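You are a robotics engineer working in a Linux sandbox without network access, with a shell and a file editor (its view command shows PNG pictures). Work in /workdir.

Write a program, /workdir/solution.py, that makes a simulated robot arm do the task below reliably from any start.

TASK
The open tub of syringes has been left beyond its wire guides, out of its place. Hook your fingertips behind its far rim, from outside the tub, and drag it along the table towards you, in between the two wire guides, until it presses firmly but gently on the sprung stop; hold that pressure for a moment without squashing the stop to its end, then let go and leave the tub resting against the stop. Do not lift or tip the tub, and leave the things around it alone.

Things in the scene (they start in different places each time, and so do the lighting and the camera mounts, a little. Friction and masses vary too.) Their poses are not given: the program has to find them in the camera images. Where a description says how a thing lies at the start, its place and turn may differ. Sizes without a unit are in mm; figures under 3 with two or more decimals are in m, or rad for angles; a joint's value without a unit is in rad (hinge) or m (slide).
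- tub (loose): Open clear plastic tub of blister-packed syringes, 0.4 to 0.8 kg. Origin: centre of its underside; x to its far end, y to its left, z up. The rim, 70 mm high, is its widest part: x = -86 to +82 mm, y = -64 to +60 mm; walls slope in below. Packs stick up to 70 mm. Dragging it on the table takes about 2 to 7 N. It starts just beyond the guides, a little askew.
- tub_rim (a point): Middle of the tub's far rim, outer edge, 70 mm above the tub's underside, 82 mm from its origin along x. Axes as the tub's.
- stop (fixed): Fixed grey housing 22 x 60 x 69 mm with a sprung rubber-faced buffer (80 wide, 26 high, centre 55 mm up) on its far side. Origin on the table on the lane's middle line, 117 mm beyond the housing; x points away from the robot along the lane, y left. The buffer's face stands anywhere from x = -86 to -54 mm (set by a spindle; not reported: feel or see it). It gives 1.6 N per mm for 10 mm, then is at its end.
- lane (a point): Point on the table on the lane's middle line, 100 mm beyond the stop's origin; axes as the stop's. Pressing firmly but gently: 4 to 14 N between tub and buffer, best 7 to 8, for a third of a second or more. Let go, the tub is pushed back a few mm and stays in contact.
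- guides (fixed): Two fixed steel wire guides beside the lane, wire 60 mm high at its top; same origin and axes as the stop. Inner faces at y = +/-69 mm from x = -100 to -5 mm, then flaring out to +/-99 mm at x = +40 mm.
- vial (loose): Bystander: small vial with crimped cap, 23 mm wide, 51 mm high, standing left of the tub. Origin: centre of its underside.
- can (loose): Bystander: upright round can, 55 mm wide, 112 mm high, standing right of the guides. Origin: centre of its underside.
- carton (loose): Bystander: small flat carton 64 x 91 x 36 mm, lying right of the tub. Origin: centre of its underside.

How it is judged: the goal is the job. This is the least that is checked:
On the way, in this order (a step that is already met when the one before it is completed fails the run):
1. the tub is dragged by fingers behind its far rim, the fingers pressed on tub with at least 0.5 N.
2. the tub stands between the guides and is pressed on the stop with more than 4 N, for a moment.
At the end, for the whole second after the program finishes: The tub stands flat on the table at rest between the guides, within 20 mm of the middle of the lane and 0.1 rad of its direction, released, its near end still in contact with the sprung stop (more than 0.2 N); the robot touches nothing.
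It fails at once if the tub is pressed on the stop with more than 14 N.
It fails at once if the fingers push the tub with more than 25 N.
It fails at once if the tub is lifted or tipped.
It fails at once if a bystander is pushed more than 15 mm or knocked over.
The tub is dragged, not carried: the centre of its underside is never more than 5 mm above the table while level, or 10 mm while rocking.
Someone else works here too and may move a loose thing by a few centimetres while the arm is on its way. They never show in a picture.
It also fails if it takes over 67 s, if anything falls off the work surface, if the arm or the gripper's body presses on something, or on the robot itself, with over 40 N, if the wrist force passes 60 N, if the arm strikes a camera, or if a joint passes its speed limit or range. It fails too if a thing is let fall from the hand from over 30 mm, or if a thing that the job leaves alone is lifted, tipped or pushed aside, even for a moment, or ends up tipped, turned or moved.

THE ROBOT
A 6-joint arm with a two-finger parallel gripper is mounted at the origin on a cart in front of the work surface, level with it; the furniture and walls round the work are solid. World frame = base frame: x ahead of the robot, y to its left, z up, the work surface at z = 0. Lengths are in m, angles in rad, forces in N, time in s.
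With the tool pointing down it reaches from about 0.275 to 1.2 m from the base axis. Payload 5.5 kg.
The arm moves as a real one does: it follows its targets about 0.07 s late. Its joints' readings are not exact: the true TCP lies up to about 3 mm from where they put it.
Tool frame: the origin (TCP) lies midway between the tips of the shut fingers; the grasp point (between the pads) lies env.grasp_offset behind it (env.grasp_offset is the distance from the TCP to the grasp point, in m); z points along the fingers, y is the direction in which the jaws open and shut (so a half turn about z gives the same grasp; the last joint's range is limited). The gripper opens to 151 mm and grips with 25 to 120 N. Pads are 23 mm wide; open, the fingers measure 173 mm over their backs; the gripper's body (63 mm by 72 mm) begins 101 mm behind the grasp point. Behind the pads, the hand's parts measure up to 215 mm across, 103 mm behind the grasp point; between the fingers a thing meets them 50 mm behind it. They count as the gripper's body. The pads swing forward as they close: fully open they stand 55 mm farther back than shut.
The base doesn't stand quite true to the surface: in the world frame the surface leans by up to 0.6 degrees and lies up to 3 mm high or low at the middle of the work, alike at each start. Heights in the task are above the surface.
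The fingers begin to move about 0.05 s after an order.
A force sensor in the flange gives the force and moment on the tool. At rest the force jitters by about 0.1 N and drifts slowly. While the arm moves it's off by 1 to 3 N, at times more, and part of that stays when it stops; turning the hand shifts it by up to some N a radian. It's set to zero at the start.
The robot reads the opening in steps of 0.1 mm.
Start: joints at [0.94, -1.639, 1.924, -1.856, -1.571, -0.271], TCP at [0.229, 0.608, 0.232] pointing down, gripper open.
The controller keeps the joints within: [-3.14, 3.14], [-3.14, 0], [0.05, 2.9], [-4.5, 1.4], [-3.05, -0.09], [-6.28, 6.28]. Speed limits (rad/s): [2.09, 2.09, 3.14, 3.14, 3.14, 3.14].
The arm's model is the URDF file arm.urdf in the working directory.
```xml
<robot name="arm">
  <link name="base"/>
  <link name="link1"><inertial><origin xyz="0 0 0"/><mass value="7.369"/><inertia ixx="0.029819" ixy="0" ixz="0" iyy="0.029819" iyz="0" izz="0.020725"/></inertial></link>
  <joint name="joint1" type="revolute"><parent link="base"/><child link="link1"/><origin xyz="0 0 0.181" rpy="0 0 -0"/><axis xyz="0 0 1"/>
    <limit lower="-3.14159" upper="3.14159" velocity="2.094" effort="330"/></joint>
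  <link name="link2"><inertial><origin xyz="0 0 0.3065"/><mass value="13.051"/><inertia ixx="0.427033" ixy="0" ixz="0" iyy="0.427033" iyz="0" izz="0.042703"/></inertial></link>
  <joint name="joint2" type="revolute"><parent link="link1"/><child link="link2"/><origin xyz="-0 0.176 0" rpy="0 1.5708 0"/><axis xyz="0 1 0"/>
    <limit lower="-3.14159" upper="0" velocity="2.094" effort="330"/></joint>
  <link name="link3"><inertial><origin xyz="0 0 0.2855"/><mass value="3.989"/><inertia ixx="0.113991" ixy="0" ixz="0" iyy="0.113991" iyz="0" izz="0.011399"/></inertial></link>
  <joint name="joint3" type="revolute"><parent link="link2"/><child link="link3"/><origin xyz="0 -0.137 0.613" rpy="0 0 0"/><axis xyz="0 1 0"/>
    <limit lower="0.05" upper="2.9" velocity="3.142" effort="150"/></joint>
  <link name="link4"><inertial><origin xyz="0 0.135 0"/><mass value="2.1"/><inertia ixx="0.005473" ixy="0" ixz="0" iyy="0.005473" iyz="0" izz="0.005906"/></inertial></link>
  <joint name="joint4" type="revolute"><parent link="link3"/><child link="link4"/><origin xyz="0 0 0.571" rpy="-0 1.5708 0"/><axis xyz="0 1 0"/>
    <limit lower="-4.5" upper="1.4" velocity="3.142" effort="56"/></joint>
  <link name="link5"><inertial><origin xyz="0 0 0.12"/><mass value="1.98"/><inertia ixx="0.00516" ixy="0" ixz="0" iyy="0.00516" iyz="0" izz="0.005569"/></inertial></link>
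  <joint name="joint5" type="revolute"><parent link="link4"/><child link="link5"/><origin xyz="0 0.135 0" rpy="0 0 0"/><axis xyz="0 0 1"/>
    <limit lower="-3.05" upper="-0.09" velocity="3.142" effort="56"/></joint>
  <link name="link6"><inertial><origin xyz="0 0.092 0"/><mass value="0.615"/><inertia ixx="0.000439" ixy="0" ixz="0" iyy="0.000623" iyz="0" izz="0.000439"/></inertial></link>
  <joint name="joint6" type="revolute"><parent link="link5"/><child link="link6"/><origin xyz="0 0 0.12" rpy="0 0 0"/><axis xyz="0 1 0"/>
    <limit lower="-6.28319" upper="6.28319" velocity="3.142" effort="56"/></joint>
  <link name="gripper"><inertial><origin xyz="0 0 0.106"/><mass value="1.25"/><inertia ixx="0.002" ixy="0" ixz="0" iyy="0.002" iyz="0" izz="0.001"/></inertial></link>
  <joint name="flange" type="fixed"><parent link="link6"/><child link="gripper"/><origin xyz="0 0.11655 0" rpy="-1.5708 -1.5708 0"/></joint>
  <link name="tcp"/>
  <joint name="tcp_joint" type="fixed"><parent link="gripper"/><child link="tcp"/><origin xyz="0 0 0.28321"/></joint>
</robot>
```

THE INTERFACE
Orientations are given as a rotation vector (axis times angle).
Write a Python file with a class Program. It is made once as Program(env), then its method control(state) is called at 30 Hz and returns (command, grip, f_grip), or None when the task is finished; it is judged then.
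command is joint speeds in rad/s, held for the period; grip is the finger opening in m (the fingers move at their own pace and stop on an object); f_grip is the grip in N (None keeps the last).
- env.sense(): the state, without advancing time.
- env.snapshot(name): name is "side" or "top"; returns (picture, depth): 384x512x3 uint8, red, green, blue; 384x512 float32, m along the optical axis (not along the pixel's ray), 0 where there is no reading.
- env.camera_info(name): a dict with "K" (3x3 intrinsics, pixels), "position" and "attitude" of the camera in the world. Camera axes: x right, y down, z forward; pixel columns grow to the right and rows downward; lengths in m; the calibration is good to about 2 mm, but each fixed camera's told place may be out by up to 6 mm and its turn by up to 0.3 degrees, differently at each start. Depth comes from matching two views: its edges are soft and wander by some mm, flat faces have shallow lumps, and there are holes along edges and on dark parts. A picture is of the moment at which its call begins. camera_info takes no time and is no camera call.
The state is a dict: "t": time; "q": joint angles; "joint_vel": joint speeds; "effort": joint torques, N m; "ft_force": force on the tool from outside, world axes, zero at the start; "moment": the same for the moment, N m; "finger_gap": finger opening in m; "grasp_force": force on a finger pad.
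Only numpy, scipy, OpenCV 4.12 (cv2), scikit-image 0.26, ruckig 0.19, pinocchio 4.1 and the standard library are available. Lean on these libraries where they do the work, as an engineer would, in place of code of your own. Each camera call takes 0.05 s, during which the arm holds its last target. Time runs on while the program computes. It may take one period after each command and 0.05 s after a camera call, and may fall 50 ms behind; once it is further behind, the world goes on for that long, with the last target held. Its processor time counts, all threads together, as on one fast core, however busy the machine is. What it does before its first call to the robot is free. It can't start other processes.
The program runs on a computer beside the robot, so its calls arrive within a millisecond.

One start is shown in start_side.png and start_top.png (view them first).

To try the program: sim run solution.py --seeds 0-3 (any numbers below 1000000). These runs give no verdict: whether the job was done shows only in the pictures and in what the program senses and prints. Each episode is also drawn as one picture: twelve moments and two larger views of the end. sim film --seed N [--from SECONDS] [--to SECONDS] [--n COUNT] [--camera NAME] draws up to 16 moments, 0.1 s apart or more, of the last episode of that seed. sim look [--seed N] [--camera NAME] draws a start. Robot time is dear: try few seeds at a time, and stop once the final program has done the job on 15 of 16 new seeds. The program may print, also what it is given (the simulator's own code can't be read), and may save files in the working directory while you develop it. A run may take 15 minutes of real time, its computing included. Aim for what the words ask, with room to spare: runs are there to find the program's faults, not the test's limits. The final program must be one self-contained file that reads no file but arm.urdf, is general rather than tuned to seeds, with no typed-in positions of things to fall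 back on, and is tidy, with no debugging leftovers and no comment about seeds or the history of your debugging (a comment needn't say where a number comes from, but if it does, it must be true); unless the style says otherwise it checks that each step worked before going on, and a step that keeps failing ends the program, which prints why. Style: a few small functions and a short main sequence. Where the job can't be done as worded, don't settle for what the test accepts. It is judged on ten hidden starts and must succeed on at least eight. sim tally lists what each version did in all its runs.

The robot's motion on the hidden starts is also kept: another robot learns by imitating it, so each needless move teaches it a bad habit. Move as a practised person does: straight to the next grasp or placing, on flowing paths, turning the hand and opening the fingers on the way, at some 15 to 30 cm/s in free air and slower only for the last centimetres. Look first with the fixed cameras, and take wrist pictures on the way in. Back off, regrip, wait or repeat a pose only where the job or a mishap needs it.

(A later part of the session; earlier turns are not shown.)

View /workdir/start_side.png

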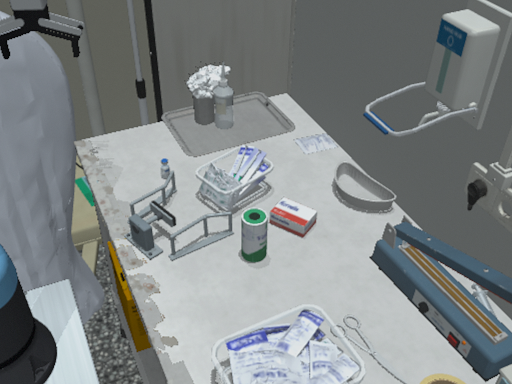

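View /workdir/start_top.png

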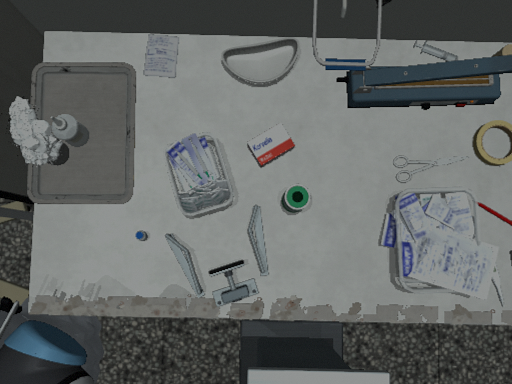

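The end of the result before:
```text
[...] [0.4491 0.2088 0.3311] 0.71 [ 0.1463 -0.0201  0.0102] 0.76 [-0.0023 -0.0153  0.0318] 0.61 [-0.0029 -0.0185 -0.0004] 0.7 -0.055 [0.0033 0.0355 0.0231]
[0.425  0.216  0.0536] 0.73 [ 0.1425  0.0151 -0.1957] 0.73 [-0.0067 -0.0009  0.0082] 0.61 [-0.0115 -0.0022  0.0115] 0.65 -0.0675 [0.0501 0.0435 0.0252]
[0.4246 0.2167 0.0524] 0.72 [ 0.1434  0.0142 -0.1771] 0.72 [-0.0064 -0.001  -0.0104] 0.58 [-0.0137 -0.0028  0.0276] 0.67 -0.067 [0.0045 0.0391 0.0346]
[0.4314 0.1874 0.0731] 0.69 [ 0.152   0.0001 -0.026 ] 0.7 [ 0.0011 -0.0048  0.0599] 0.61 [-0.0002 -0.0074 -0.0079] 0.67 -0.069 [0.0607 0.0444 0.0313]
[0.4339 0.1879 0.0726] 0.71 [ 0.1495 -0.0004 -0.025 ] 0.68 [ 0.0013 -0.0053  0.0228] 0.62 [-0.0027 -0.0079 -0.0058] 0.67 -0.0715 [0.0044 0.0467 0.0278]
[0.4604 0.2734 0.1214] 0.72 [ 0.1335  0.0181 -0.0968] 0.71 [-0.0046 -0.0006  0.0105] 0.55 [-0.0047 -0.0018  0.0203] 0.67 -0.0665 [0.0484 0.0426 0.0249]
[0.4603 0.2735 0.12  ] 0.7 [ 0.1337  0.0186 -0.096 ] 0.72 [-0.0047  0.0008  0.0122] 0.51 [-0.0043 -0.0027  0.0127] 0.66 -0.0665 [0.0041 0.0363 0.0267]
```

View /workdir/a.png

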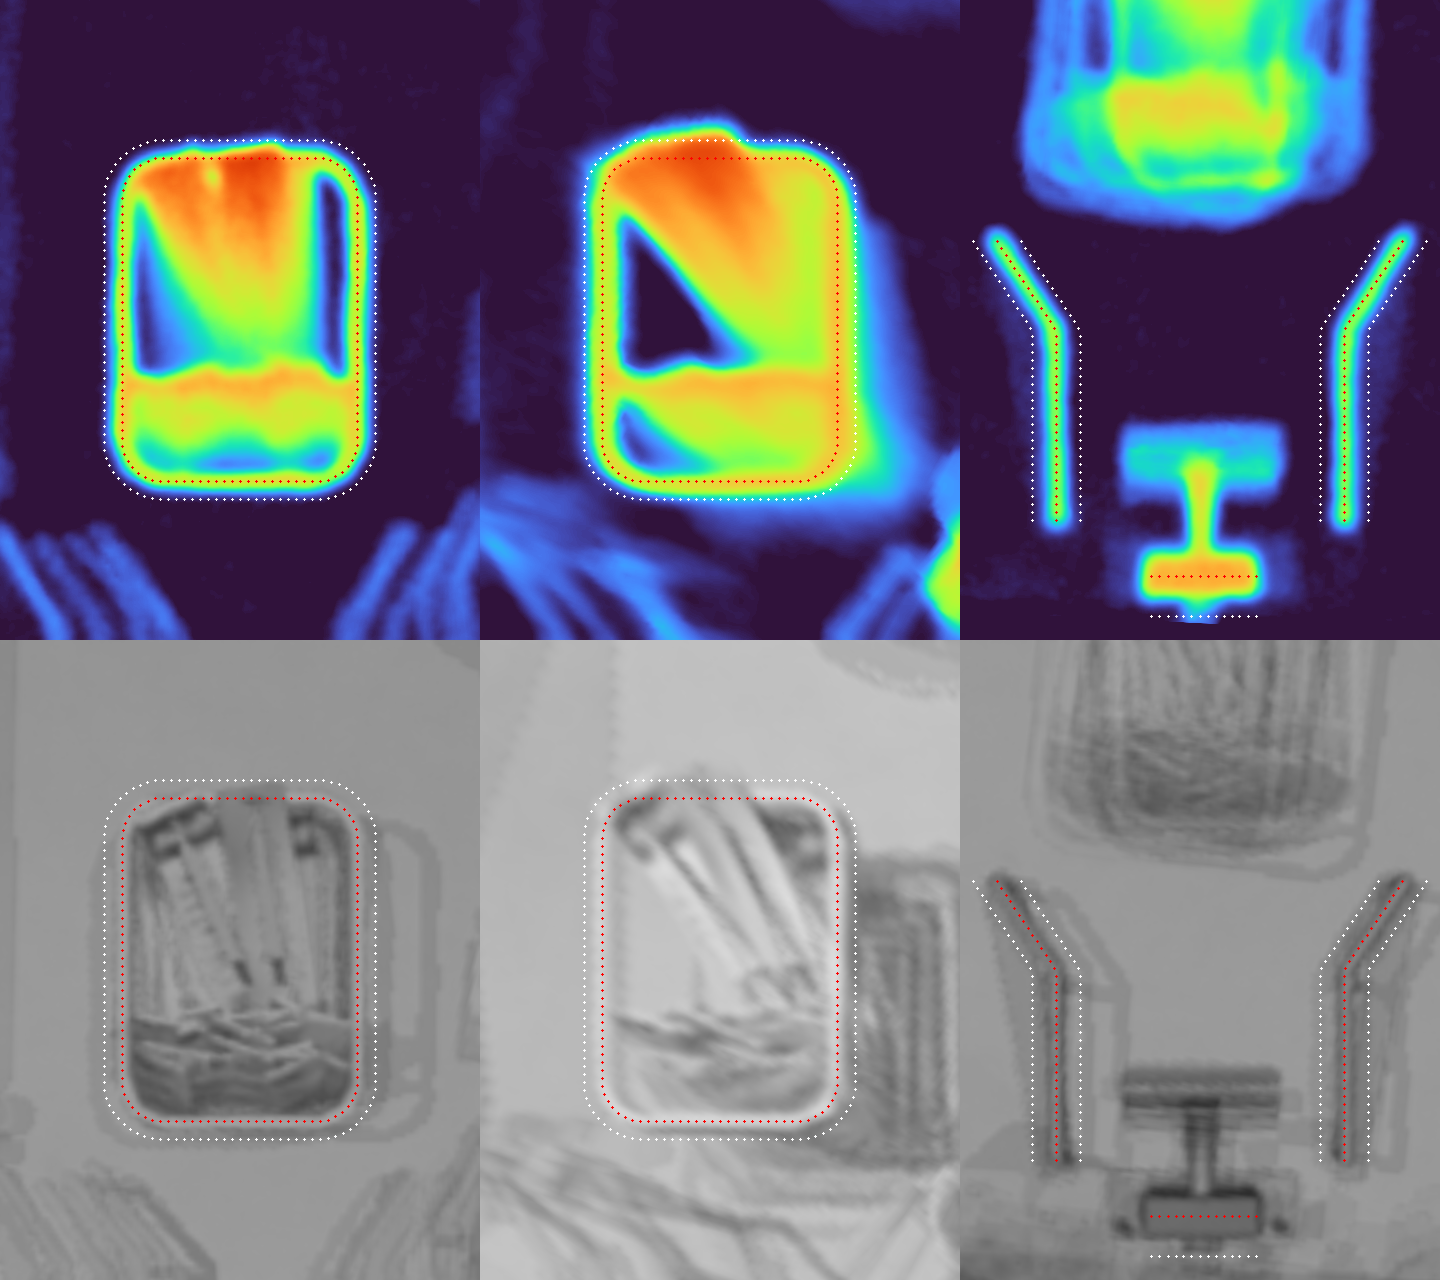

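```bash
cd /workdir; cat > build_head.txt <<'E'
"""Drag the tub of syringes between its wire guides and seat it on the sprung stop.

Planar poses are (x, y, yaw); the tub's is that of the centre of its rim.
Hand poses are (x, y, yaw, z), fingers down, with the jaws opening across the yaw direction.
"""
import cv2
import numpy as np
import pinocchio as pin
import ruckig
from scipy import ndimage, optimize
from scipy.spatial.transform import Rotation

cv2.setNumThreads(1)

DT = 1 / 30
RIM_HEIGHT, RIM_HALF, RIM_CORNER = 0.070, np.array([0.084, 0.062]), 0.024
WIRE_HEIGHT = 0.060
BUFFER_TOP, BUFFER_RANGE, BUFFER_STIFFNESS = 0.068, (-0.086, -0.054), 1600.0
MIN_MATCH = 0.35

FINGER_GAP = 0.056                      # two spread fingers keep the tub square to the hand
HOOK_REACH = RIM_HALF[0] + 0.0115       # from the tub's centre to the TCP, pads on the rim
HOOK_MARGIN = 0.018                     # room left behind the rim on the way down
HOOK_Z, CLEAR_Z = 0.045, 0.115
DRAG_SPEED, FEEL_SPEED, RELEASE_SPEED = 0.08, 0.015, 0.015
PRESS_FORCE, PRESS_TIME, JAM_FORCE = 7.5, 0.6, 18.0


class Failed(Exception):
    """A step did not work."""


E
cat > build_tail.txt <<'E'


class Arm:
    """Turns hand poses into joint speeds. Its motions are generators that yield once a period."""

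    def __init__(self, env):
        self.model = pin.buildModelFromUrdf("arm.urdf")
        self.data, self.tcp = self.model.createData(), self.model.getFrameId("tcp")
        self.state = env.sense()
        self.q = np.array(self.state["q"])
        self.pose, self.velocity, self.acceleration = self.measured_pose(), np.zeros(4), np.zeros(4)

    def measured_pose(self):
        pin.framesForwardKinematics(self.model, self.data, np.asarray(self.state["q"]))
        hand = self.data.oMf[self.tcp]
        x, y, z = hand.translation
        return np.array([x, y, np.arctan(hand.rotation[1, 0] / hand.rotation[0, 0]), z])

    def force(self):
        return np.array(self.state["ft_force"])

    def step(self, pose):
        """Joint speeds that bring the arm's target to `pose` in one period."""
        q = self.q.copy()
        for _ in range(3):
            J = pin.computeFrameJacobian(self.model, self.data, q, self.tcp, pin.LOCAL_WORLD_ALIGNED)
            hand = pin.updateFramePlacement(self.model, self.data, self.tcp)
            turns = (pin.rpy.rpyToMatrix(np.pi, 0, pose[2] + half) @ hand.rotation.T for half in (0, np.pi))
            q += np.linalg.solve(J, np.r_[pose[[0, 1, 3]] - hand.translation, pin.log3(max(turns, key=np.trace))])
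        speeds, self.q = (q - self.q) / DT, q
        self.pose, self.velocity, self.acceleration = pose, (pose - self.pose) / DT, np.zeros(4)
        return speeds

    def glide(self, goal, speed, end_velocity=(0, 0, 0, 0)):
        """Flow from the present motion to `goal`."""
        plan, path = ruckig.InputParameter(4), ruckig.Trajectory(4)
        plan.current_position, plan.current_velocity = self.pose, self.velocity
        plan.current_acceleration = self.acceleration
        plan.target_position, plan.target_velocity = goal, end_velocity
        plan.max_velocity, plan.max_acceleration, plan.max_jerk = [speed, speed, 1, speed], [0.6, 0.6, 3, 0.6], [4, 4, 20, 4]
        plan.synchronization = ruckig.Synchronization.Phase
        ruckig.Ruckig(4).calculate(plan, path)
        for t in np.arange(DT, path.duration + DT, DT):
            pose, velocity, acceleration = map(np.array, path.at_time(t))
            speeds = self.step(pose)
            self.velocity, self.acceleration = velocity, acceleration
            yield speeds


def hand_at(tub, margin, z):
    """Hand pose with the pads `margin` behind the tub's far rim."""
    return np.r_[compose(tub, (HOOK_REACH + margin, 0, 0)), z]


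class Program:
    def __init__(self, env):
        self.tub_shape, self.lane_shape = tub_template(), lane_template()
        self.top, self.side = Camera(env, "top"), Camera(env, "side")
        self.arm = Arm(env)
        self.steps = self.main()

    def control(self, state):
        self.arm.state = state
        try:
            return next(self.steps), FINGER_GAP, 60
        except StopIteration:
            return None

    def main(self):
        self.top.look(); self.side.look()
        lane, s = self.top.locate(self.lane_shape, WIRE_HEIGHT, np.array([.55, .15, 0]), .35, .7)
        lane2, s2 = self.side.locate(self.lane_shape, WIRE_HEIGHT, lane, .03, .1)
        face = find_buffer(self.top, lane)
        tub, s3 = self.top.locate(self.tub_shape, RIM_HEIGHT, compose(lane, (.14, 0, 0)), .08, .5)
        half = np.r_[(lane2 - lane)[:2] / 2, 0]
        lane, tub = lane + half, tub + half
        def see(tag, tub):
            self.side.look()
            t, s = self.side.locate(self.tub_shape, RIM_HEIGHT, tub + half, .06, .3)
            print(tag, round(self.arm.state["t"], 2), relative(lane, t - half).round(4), round(s, 2), relative(lane, self.arm.measured_pose()[:3]).round(4))
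            return t - half
        print("lane", lane.round(4), half.round(4), face, relative(lane, tub).round(4))
        arm = self.arm
        for v in arm.glide(hand_at(tub, HOOK_MARGIN, CLEAR_Z), 0.25):
            yield v
        tub = see("gate", tub)
        yield from arm.glide(hand_at(tub, HOOK_MARGIN, CLEAR_Z), 0.25)
        yield from arm.glide(hand_at(tub, HOOK_MARGIN, HOOK_Z), 0.15)
        see("hook", tub)
        x0, y0, a0 = relative(lane, tub)
        ya = y0 - 0.045 * np.sin(a0)
        def path(x):
            left = np.interp(x, [0.055, x0], [0, 1])
            a = a0 * left
            y = ya * left + 0.045 * np.sin(a) + max(x - x0, 0) * np.tan(a0)
            return compose(lane, (x, y, a))
        x, v = x0 + HOOK_MARGIN, 0
        touch = face + RIM_HALF[0]
        along = np.r_[np.cos(lane[2]), np.sin(lane[2]), 0]
        while x > touch + 0.022:
            v = min(v + 0.3 * DT, DRAG_SPEED, np.sqrt(FEEL_SPEED ** 2 + 0.5 * (x - touch - 0.022)))
            x -= v * DT
            yield arm.step(hand_at(path(x), 0, HOOK_Z))
            if arm.force() @ along > JAM_FORCE:
                return
        see("lane", path(x))
        F = []
        while x > touch - 0.02:
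            x -= FEEL_SPEED * DT
            yield arm.step(hand_at(path(x), 0, HOOK_Z))
            F.append(arm.force() @ along)
            if len(F) > 15 and F[-1] - np.median(F[4:]) > 6:
                break
        for _ in range(25):
            yield arm.step(arm.pose)
        see("press", path(x))
        for _ in range(20):
            x += RELEASE_SPEED * DT
            yield arm.step(hand_at(path(x), 0, HOOK_Z))
        yield from arm.glide(hand_at(path(x), 0.015, CLEAR_Z), 0.15)
        see("end", path(x))
E
(cat build_head.txt; sed -n '/^def place/,$p' perc.py; cat build_tail.txt) > solution.py
cat > logwrap.txt <<'E'

import pickle, time
_P = Program
class Program(_P):
    def __init__(s, env):
        s.log=[]; s.snaps=[]; s.name="/workdir/data/run_%d.pkl"%(time.time()*1000)
        outer=s
        class E:
            def __getattr__(_, a): return getattr(env,a)
            def snapshot(_, n):
                r=env.snapshot(n); outer.snaps.append((n,len(outer.log),r)); return r
        s.info={n:env.camera_info(n) for n in ("top","side")}
        super().__init__(E())
    def control(s, st):
        r=super().control(st)
        s.log.append(dict(st, ref=s.arm.pose.copy(), qref=s.arm.q.copy(), meas=s.arm.measured_pose()))
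        if r is None:
            print(s.name, "t", st["t"]); pickle.dump(dict(log=s.log,snaps=s.snaps,info=s.info),open(s.name,"wb"))
        return r
E
cat > plot.py <<'E'
import numpy as np,pickle,sys,cv2,glob
fs=sorted(glob.glob('data/run_*.pkl'))[-int(sys.argv[1]):]
rows=[]
for f in fs:
    L=pickle.load(open(f,'rb'))['log'];t=np.array([l['t'] for l in L]);F=np.array([l['ft_force'] for l in L]);M=np.array([l['meas'] for l in L])
    a=M[-1,2];F=F@np.array([[np.cos(a),-np.sin(a),0],[np.sin(a),np.cos(a),0],[0,0,1]])
    sp=np.r_[0,np.linalg.norm(np.diff(M[:,[0,1,3]],axis=0),axis=1)/np.diff(t)]
    im=np.full((320,900,3),255,'u1');X=lambda t:t*900/max(11,L[-1]['t']);Y=lambda v:240-v*12
    for v in range(-5,20,5): cv2.line(im,(0,Y(v)),(900,Y(v)),(200,)*3);cv2.putText(im,str(v),(0,Y(v)),0,.4,(0,0,0))
    for s in range(30): cv2.line(im,(int(X(s)),0),(int(X(s)),320),(230,)*3)
    for y,c in((F[:,0],(0,0,255)),(F[:,1],(0,160,0)),(F[:,2],(255,0,0)),(sp*50,(0,0,0))):
        cv2.polylines(im,[np.c_[X(t),Y(y)].astype('i4')],0,c,1,cv2.LINE_AA)
    cv2.putText(im,f[-10:-4],(700,15),0,.5,(0,0,0));rows.append(im)
if len(rows)%2: rows.append(rows[0]*0)
cv2.imwrite('a.png',np.vstack([np.hstack(rows[i:i+2]) for i in range(0,len(rows),2)]))
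E
cat solution.py logwrap.txt > dev.py; sim run dev.py --seeds 2-3; python3 plot.py 2; ls pics
```

View /workdir/a.png

```text
seed 2: ran (11.72 s)
  peaks (forces smoothed over 0.04 s; joint_speed as a share of its limit): {'wrist_N': 9.88, 'joint_speed': 0.25}
  printed:
    lane [0.451  0.2263 0.0823] [-0.0035  0.0011  0.    ] -0.07949999999999999 [ 0.1364  0.0049 -0.1332]
    gate 2.57 [ 0.141   0.0074 -0.1907] 0.57 [ 0.2489 -0.0103 -0.133 ]
    hook 3.95 [ 0.1405  0.0071 -0.1337] 0.58 [ 0.2521 -0.0141 -0.1907]
    lane 5.87 [0.0354 0.0027 0.0309] 0.43 [0.1238 0.     0.    ]
    press 8.78 [ 0.0042  0.0029 -0.0159] 0.35 [ 0.0924  0.     -0.0001]
    end 10.37 [0.0081 0.0026 0.0023] 0.4 [ 0.1163 -0.      0.    ]
    /workdir/data/run_1799220928222.pkl t 10.3667
seed 3: ran (11.42 s)
  peaks (forces smoothed over 0.04 s; joint_speed as a share of its limit): {'wrist_N': 9.31, 'joint_speed': 0.28}
  printed:
    lane [0.451  0.1169 0.2268] [0.001  0.0008 0.    ] -0.05649999999999997 [ 0.1491 -0.0154  0.0009]
    gate 2.6 [ 0.1495 -0.0155  0.0182] 0.62 [ 0.2625 -0.0153  0.0012]
    hook 3.88 [ 0.1499 -0.0157 -0.0032] 0.6 [ 0.2627 -0.0134  0.0182]
    lane 5.63 [ 0.0504 -0.0025  0.0065] 0.53 [ 0.1462 -0.      0.    ]
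    press 8.48 [ 0.0207 -0.0014 -0.0075] 0.42 [ 1.161e-01 -1.000e-04 -0.000e+00]
    end 10.07 [ 0.0268  0.     -0.0552] 0.5 [ 0.14   -0.0002  0.    ]
    /workdir/data/run_1799220928222.pkl t 10.0667
seed 2 drawn, picture: /workdir/pics/film_8_2.png
seed 3 drawn, picture: /workdir/pics/film_8_3.png
2 run
film_8_2.png
film_8_3.png
```

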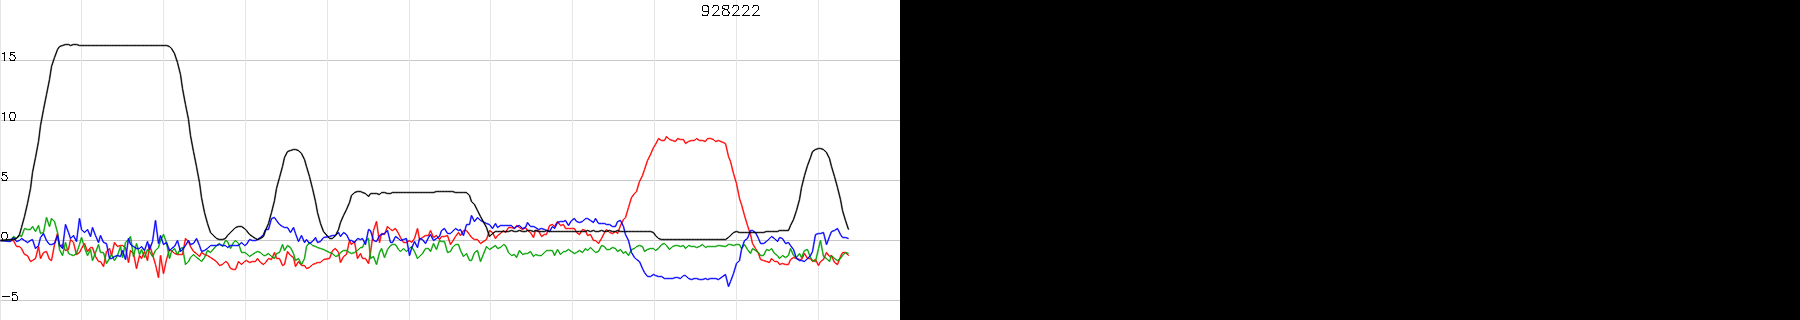

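View /workdir/pics/film_8_2.png

```bash
cd /workdir; sed -i 's/"\/workdir\/data\/run_%d.pkl"%(time.time()\*1000)/"\/workdir\/data\/run_%d_%03d.pkl"%(time.time(),env.camera_info("top")["position"][0]*1e6%1000)/' logwrap.txt; python3 - <<'E'
import pickle,glob,numpy as np,cv2
np.set_printoptions(precision=2,suppress=True,linewidth=150)
d=pickle.load(open(glob.glob('data/run_*')[0],'rb'));L=d['log']
for l in L[::1]:
    if 7.3<l['t']<9.5: print(round(l['t'],3),(l['ref']*1000)[[0,3]],(l['meas']-l['ref'])*1000,l['ft_force'],l['moment'],l['grasp_force'],round(l['finger_gap'],4))
cv2.imwrite('b.png',np.vstack([np.hstack([cv2.resize(s[2][0][60:280,100:340,::-1],None,fx=3,fy=3,interpolation=cv2.INTER_CUBIC) for s in d['snaps'][i:i+2]]) for i in (3,5)]))
E
```

View /workdir/b.png

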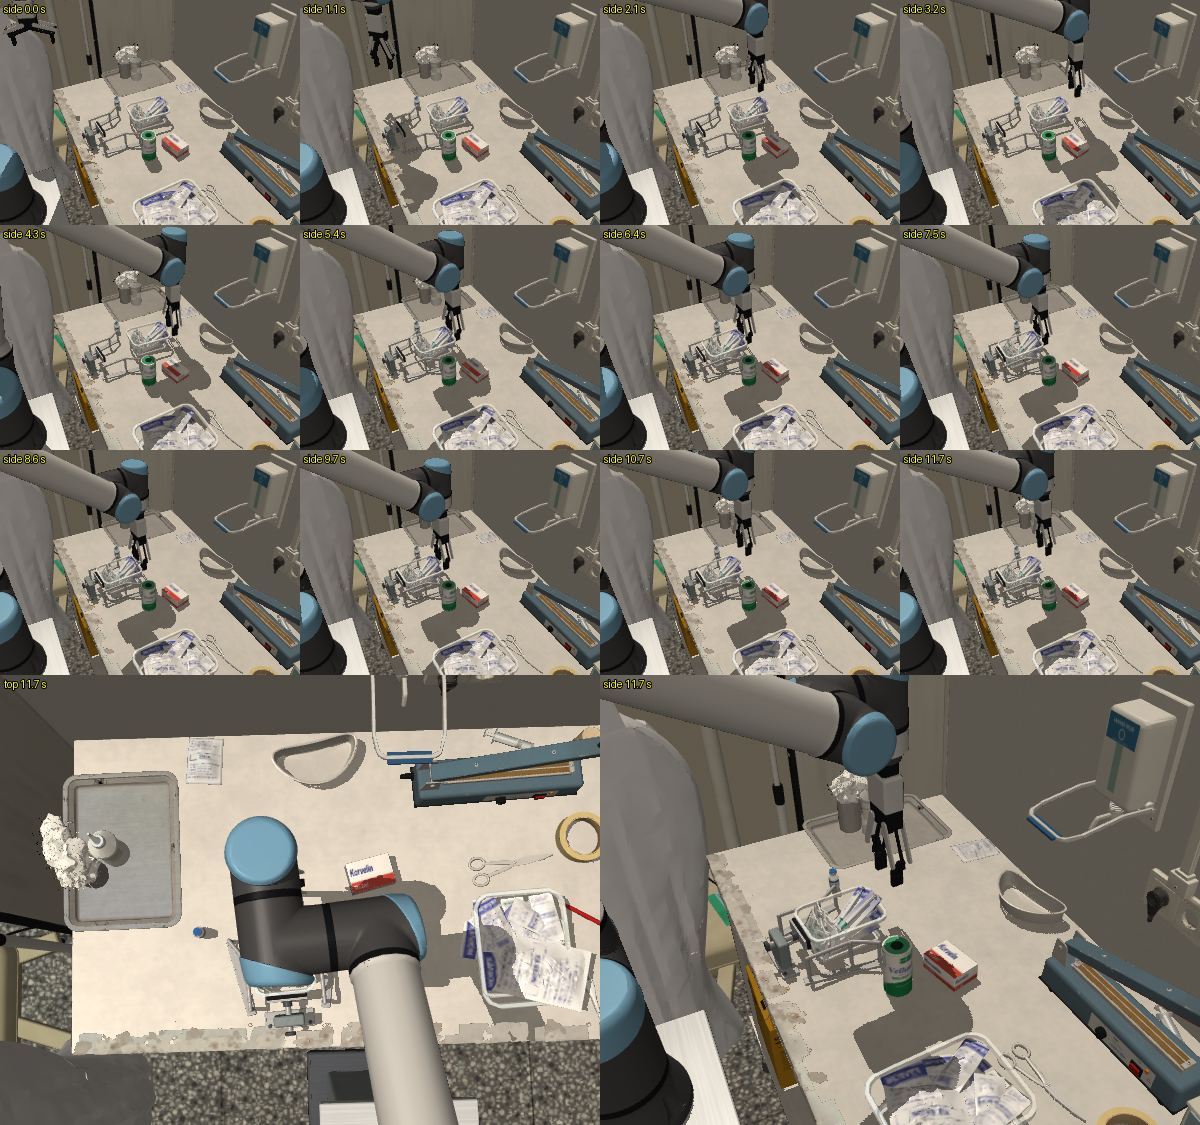

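```text
7.317 [550.9  45. ] [ 1.87  0.15 -0.03  0.29] [-0.2  -1.01  1.39] [ 0.08 -0.69 -0.04] 0.9403490425847849 0.056
7.35 [550.41  45.  ] [ 1.87  0.15 -0.04  0.29] [ 0.19 -0.41  1.4 ] [ 0.08 -0.68 -0.03] 0.9406816570208321 0.056
7.383 [549.91  45.  ] [ 1.88  0.15 -0.03  0.29] [ 0.66 -0.51  1.37] [ 0.07 -0.69 -0.03] 0.9402042033798352 0.056
7.417 [549.41  45.  ] [ 1.88  0.15 -0.03  0.29] [ 0.92 -0.69  1.28] [ 0.07 -0.68 -0.03] 0.9411648886361945 0.056
7.45 [548.91  45.  ] [ 1.88  0.15 -0.03  0.29] [ 0.67 -0.72  1.31] [ 0.08 -0.69 -0.04] 0.9422836130943324 0.056
7.483 [548.41  45.  ] [ 1.88  0.15 -0.03  0.29] [ 0.58 -0.56  1.16] [ 0.08 -0.7  -0.04] 0.9432907034806703 0.056
7.517 [547.91  45.  ] [ 1.88  0.15 -0.04  0.3 ] [ 0.76 -0.67  1.1 ] [ 0.07 -0.69 -0.03] 0.943060481986322 0.056
7.55 [547.42  45.  ] [ 1.88  0.15 -0.03  0.3 ] [ 0.6  -0.93  1.56] [ 0.08 -0.69 -0.04] 0.9442582294559543 0.056
7.583 [546.92  45.  ] [ 1.89  0.15 -0.03  0.3 ] [ 1.24 -0.68  1.59] [ 0.12 -0.86 -0.04] 1.189052330537379 0.056
7.617 [546.42  45.  ] [ 1.94  0.16 -0.04  0.32] [ 1.75 -1.    1.12] [ 0.16 -1.09 -0.03] 1.4821366345950082 0.056
7.65 [545.92  45.  ] [ 1.98  0.17 -0.03  0.35] [ 1.99 -0.84  0.43] [ 0.21 -1.3  -0.03] 1.7548583722816602 0.056
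7.683 [545.42  45.  ] [ 2.03  0.17 -0.04  0.37] [ 2.8  -1.07 -0.06] [ 0.24 -1.51 -0.03] 2.033188797058756 0.056
7.717 [544.92  45.  ] [ 2.08  0.18 -0.04  0.38] [ 3.62 -0.48 -1.02] [ 0.3  -1.73 -0.02] 2.3116680289010283 0.056
7.75 [544.43  45.  ] [ 2.13  0.18 -0.05  0.4 ] [ 3.94 -0.37 -1.42] [ 0.33 -1.94 -0.01] 2.591253402770235 0.056
7.783 [543.93  45.  ] [ 2.17  0.19 -0.05  0.42] [ 4.05 -0.2  -1.6 ] [ 0.36 -2.15 -0.02] 2.8705277881545044 0.056
7.817 [543.43  45.  ] [ 2.22  0.19 -0.05  0.44] [ 4.93 -0.02 -1.75] [ 0.4  -2.36 -0.01] 3.150471990259689 0.056
7.85 [542.93  45.  ] [ 2.27  0.19 -0.06  0.45] [ 5.37 -0.14 -2.38] [ 0.42 -2.57 -0.  ] 3.4314237054726693 0.056
7.883 [542.43  45.  ] [ 2.32  0.2  -0.06  0.47] [ 5.96 -0.44 -2.72] [ 0.47 -2.79 -0.01] 3.7075176570215262 0.056
7.917 [541.93  45.  ] [ 2.36  0.2  -0.07  0.49] [ 6.65 -0.23 -3.03] [ 0.49 -2.99 -0.  ] 3.99326387029987 0.056
7.95 [541.93  45.  ] [ 1.92  0.16 -0.07  0.51] [ 7.15 -0.11 -3.02] [ 0.52 -3.23  0.01] 4.30023636072292 0.056
7.983 [541.93  45.  ] [ 1.5   0.13 -0.08  0.54] [ 7.73 -0.09 -2.9 ] [ 0.53 -3.38 -0.  ] 4.564913558133412 0.056
8.017 [541.93  45.  ] [ 1.23  0.11 -0.07  0.57] [ 7.97 -0.21 -2.97] [ 0.54 -3.47  0.01] 4.7123929545341525 0.056
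8.05 [541.93  45.  ] [ 1.15  0.11 -0.07  0.6 ] [ 8.46  0.02 -3.06] [ 0.55 -3.58  0.01] 4.785030704879318 0.056
8.083 [541.93  45.  ] [ 1.15  0.1  -0.07  0.62] [ 8.26  0.29 -3.02] [ 0.57 -3.53  0.01] 4.698378131724894 0.056
8.117 [541.93  45.  ] [ 1.15  0.1  -0.08  0.62] [ 8.28  0.37 -3.17] [ 0.56 -3.52  0.01] 4.6824612579803215 0.056
8.15 [541.93  45.  ] [ 1.15  0.1  -0.08  0.62] [ 8.62  0.22 -3.17] [ 0.57 -3.51  0.01] 4.671516975140548 0.056
8.183 [541.93  45.  ] [ 1.15  0.1  -0.08  0.62] [ 8.39 -0.14 -3.19] [ 0.58 -3.5   0.  ] 4.669299923989456 0.056
8.217 [541.93  45.  ] [ 1.15  0.1  -0.09  0.61] [ 8.34  0.12 -3.19] [ 0.57 -3.51  0.  ] 4.6669643542554695 0.056
8.25 [541.93  45.  ] [ 1.16  0.1  -0.08  0.61] [ 8.2   0.23 -3.1 ] [ 0.57 -3.5   0.01] 4.665010703101871 0.056
8.283 [541.93  45.  ] [ 1.16  0.1  -0.09  0.61] [ 8.46  0.25 -3.15] [ 0.58 -3.5   0.  ] 4.66538908687653 0.056
8.317 [541.93  45.  ] [ 1.16  0.1  -0.09  0.61] [ 8.39  0.17 -3.2 ] [ 0.57 -3.5  -0.  ] 4.663492195832077 0.056
8.35 [541.93  45.  ] [ 1.16  0.1  -0.09  0.61] [ 8.41  0.21 -2.98] [ 0.56 -3.5   0.01] 4.666269575245678 0.056
8.383 [541.93  45.  ] [ 1.16  0.1  -0.09  0.61] [ 8.06 -0.03 -3.  ] [ 0.57 -3.51 -0.  ] 4.663830141289509 0.056
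8.417 [541.93  45.  ] [ 1.16  0.1  -0.09  0.61] [ 8.24  0.21 -3.2 ] [ 0.58 -3.51 -0.  ] 4.663798745823442 0.056
8.45 [541.93  45.  ] [ 1.16  0.1  -0.09  0.61] [ 8.31  0.11 -3.25] [ 0.58 -3.51  0.  ] 4.666121755362838 0.056
8.483 [541.93  45.  ] [ 1.16  0.1  -0.09  0.61] [ 8.32  0.11 -3.25] [ 0.57 -3.5   0.01] 4.6651778902014485 0.056
8.517 [541.93  45.  ] [ 1.16  0.1  -0.09  0.61] [ 8.44  0.07 -3.22] [ 0.57 -3.51  0.01] 4.664775692435796 0.056
8.55 [541.93  45.  ] [ 1.16  0.1  -0.09  0.61] [ 8.32  0.14 -3.27] [ 0.57 -3.51  0.  ] 4.6651552669209195 0.056
8.583 [541.93  45.  ] [ 1.16  0.1  -0.09  0.61] [ 8.32  0.29 -3.26] [ 0.57 -3.5   0.01] 4.664714494283544 0.056
8.617 [541.93  45.  ] [ 1.16  0.1  -0.09  0.61] [ 8.21  0.03 -3.23] [ 0.57 -3.5   0.01] 4.665829132864019 0.056
8.65 [541.93  45.  ] [ 1.16  0.1  -0.09  0.61] [ 8.48  0.17 -3.26] [ 0.57 -3.51  0.  ] 4.66497504945437 0.056
8.683 [541.93  45.  ] [ 1.16  0.1  -0.09  0.61] [ 8.46  0.15 -3.19] [ 0.58 -3.51  0.01] 4.6655477305466775 0.056
8.717 [541.93  45.  ] [ 1.16  0.1  -0.09  0.61] [ 8.38  0.13 -3.2 ] [ 0.57 -3.51 -0.  ] 4.665092383656884 0.056
8.75 [541.93  45.  ] [ 1.16  0.1  -0.09  0.61] [ 8.18  0.16 -3.22] [ 0.58 -3.5   0.  ] 4.665298703330336 0.056
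8.783 [542.43  45.  ] [ 0.66  0.06 -0.09  0.61] [ 8.3   0.21 -3.32] [ 0.57 -3.5   0.01] 4.665868763768231 0.056
8.867 [542.93  45.  ] [ 0.17  0.02 -0.09  0.6 ] [ 8.1   0.15 -2.9 ] [ 0.55 -3.43  0.01] 4.607630004393286 0.056
8.9 [543.43  45.  ] [-0.21 -0.01 -0.07  0.57] [ 6.96  0.24 -3.85] [ 0.58 -2.98  0.  ] 4.033250339880681 0.056
8.933 [543.93  45.  ] [-0.45 -0.03 -0.07  0.5 ] [ 6.55  0.17 -3.43] [ 0.54 -2.8   0.  ] 3.7683265721352655 0.056
8.967 [544.43  45.  ] [-0.56 -0.04 -0.07  0.46] [ 5.58 -0.01 -2.77] [ 0.5  -2.51  0.01] 3.3796688762504346 0.056
9.0 [544.92  45.  ] [-0.62 -0.05 -0.07  0.44] [ 4.71  0.   -1.92] [ 0.46 -2.24 -0.  ] 3.0001370558397866 0.056
9.033 [545.42  45.  ] [-0.68 -0.06 -0.07  0.42] [ 3.47 -0.13 -1.67] [ 0.41 -1.93  0.  ] 2.5898098739435227 0.056
9.067 [545.92  45.  ] [-0.73 -0.07 -0.07  0.39] [ 3.   -0.48 -0.78] [ 0.36 -1.62 -0.  ] 2.1768133972000214 0.056
9.1 [546.42  45.  ] [-0.81 -0.07 -0.06  0.36] [ 2.08 -0.22 -0.  ] [ 0.31 -1.3  -0.  ] 1.7784319096062973 0.056
9.133 [546.92  45.  ] [-0.87 -0.07 -0.06  0.34] [ 1.23 -0.73  0.16] [ 0.27 -1.02 -0.02] 1.3960743509687745 0.056
9.167 [547.42  45.  ] [-0.94 -0.07 -0.05  0.31] [ 0.51 -1.06  0.78] [ 0.24 -0.75 -0.02] 1.0293915778532892 0.056
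9.2 [547.91  45.  ] [-1.02 -0.07 -0.03  0.28] [-0.26 -0.73  0.8 ] [ 0.17 -0.49 -0.03] 0.6858220954563876 0.056
9.233 [548.41  45.  ] [-1.09 -0.08 -0.02  0.24] [-0.62 -0.92  0.66] [ 0.15 -0.33 -0.02] 0.4598943744713324 0.056
9.267 [548.91  45.  ] [-1.19 -0.08 -0.01  0.18] [-1.   -1.15  0.1 ] [ 0.12 -0.17 -0.03] 0.23733815328796481 0.056
9.3 [549.41  45.  ] [-1.29 -0.09 -0.01  0.12] [-1.48 -1.44 -0.26] [ 0.04 -0.03 -0.02] 0.03749146140080484 0.056
9.333 [549.91  45.  ] [-1.38 -0.11 -0.01  0.06] [-1.63 -1.4  -0.32] [-0.    0.01 -0.02] 0.0 0.056
9.367 [550.41  45.  ] [-1.42 -0.12 -0.    0.02] [-1.75 -0.94 -0.15] [ 0.   -0.01 -0.02] 0.0 0.056
9.4 [550.9  45. ] [-1.44 -0.12 -0.    0.01] [-1.82 -1.06  0.1 ] [ 0.   -0.   -0.04] 0.0 0.056
9.433 [551.4  45. ] [-1.44 -0.12 -0.    0.  ] [-1.47 -0.8   0.31] [ 0.   -0.01 -0.03] 0.0 0.056
9.467 [551.9  45. ] [-1.44 -0.12  0.    0.  ] [-1.72 -1.25  0.09] [ 0.    0.   -0.02] 0.0 0.056
```

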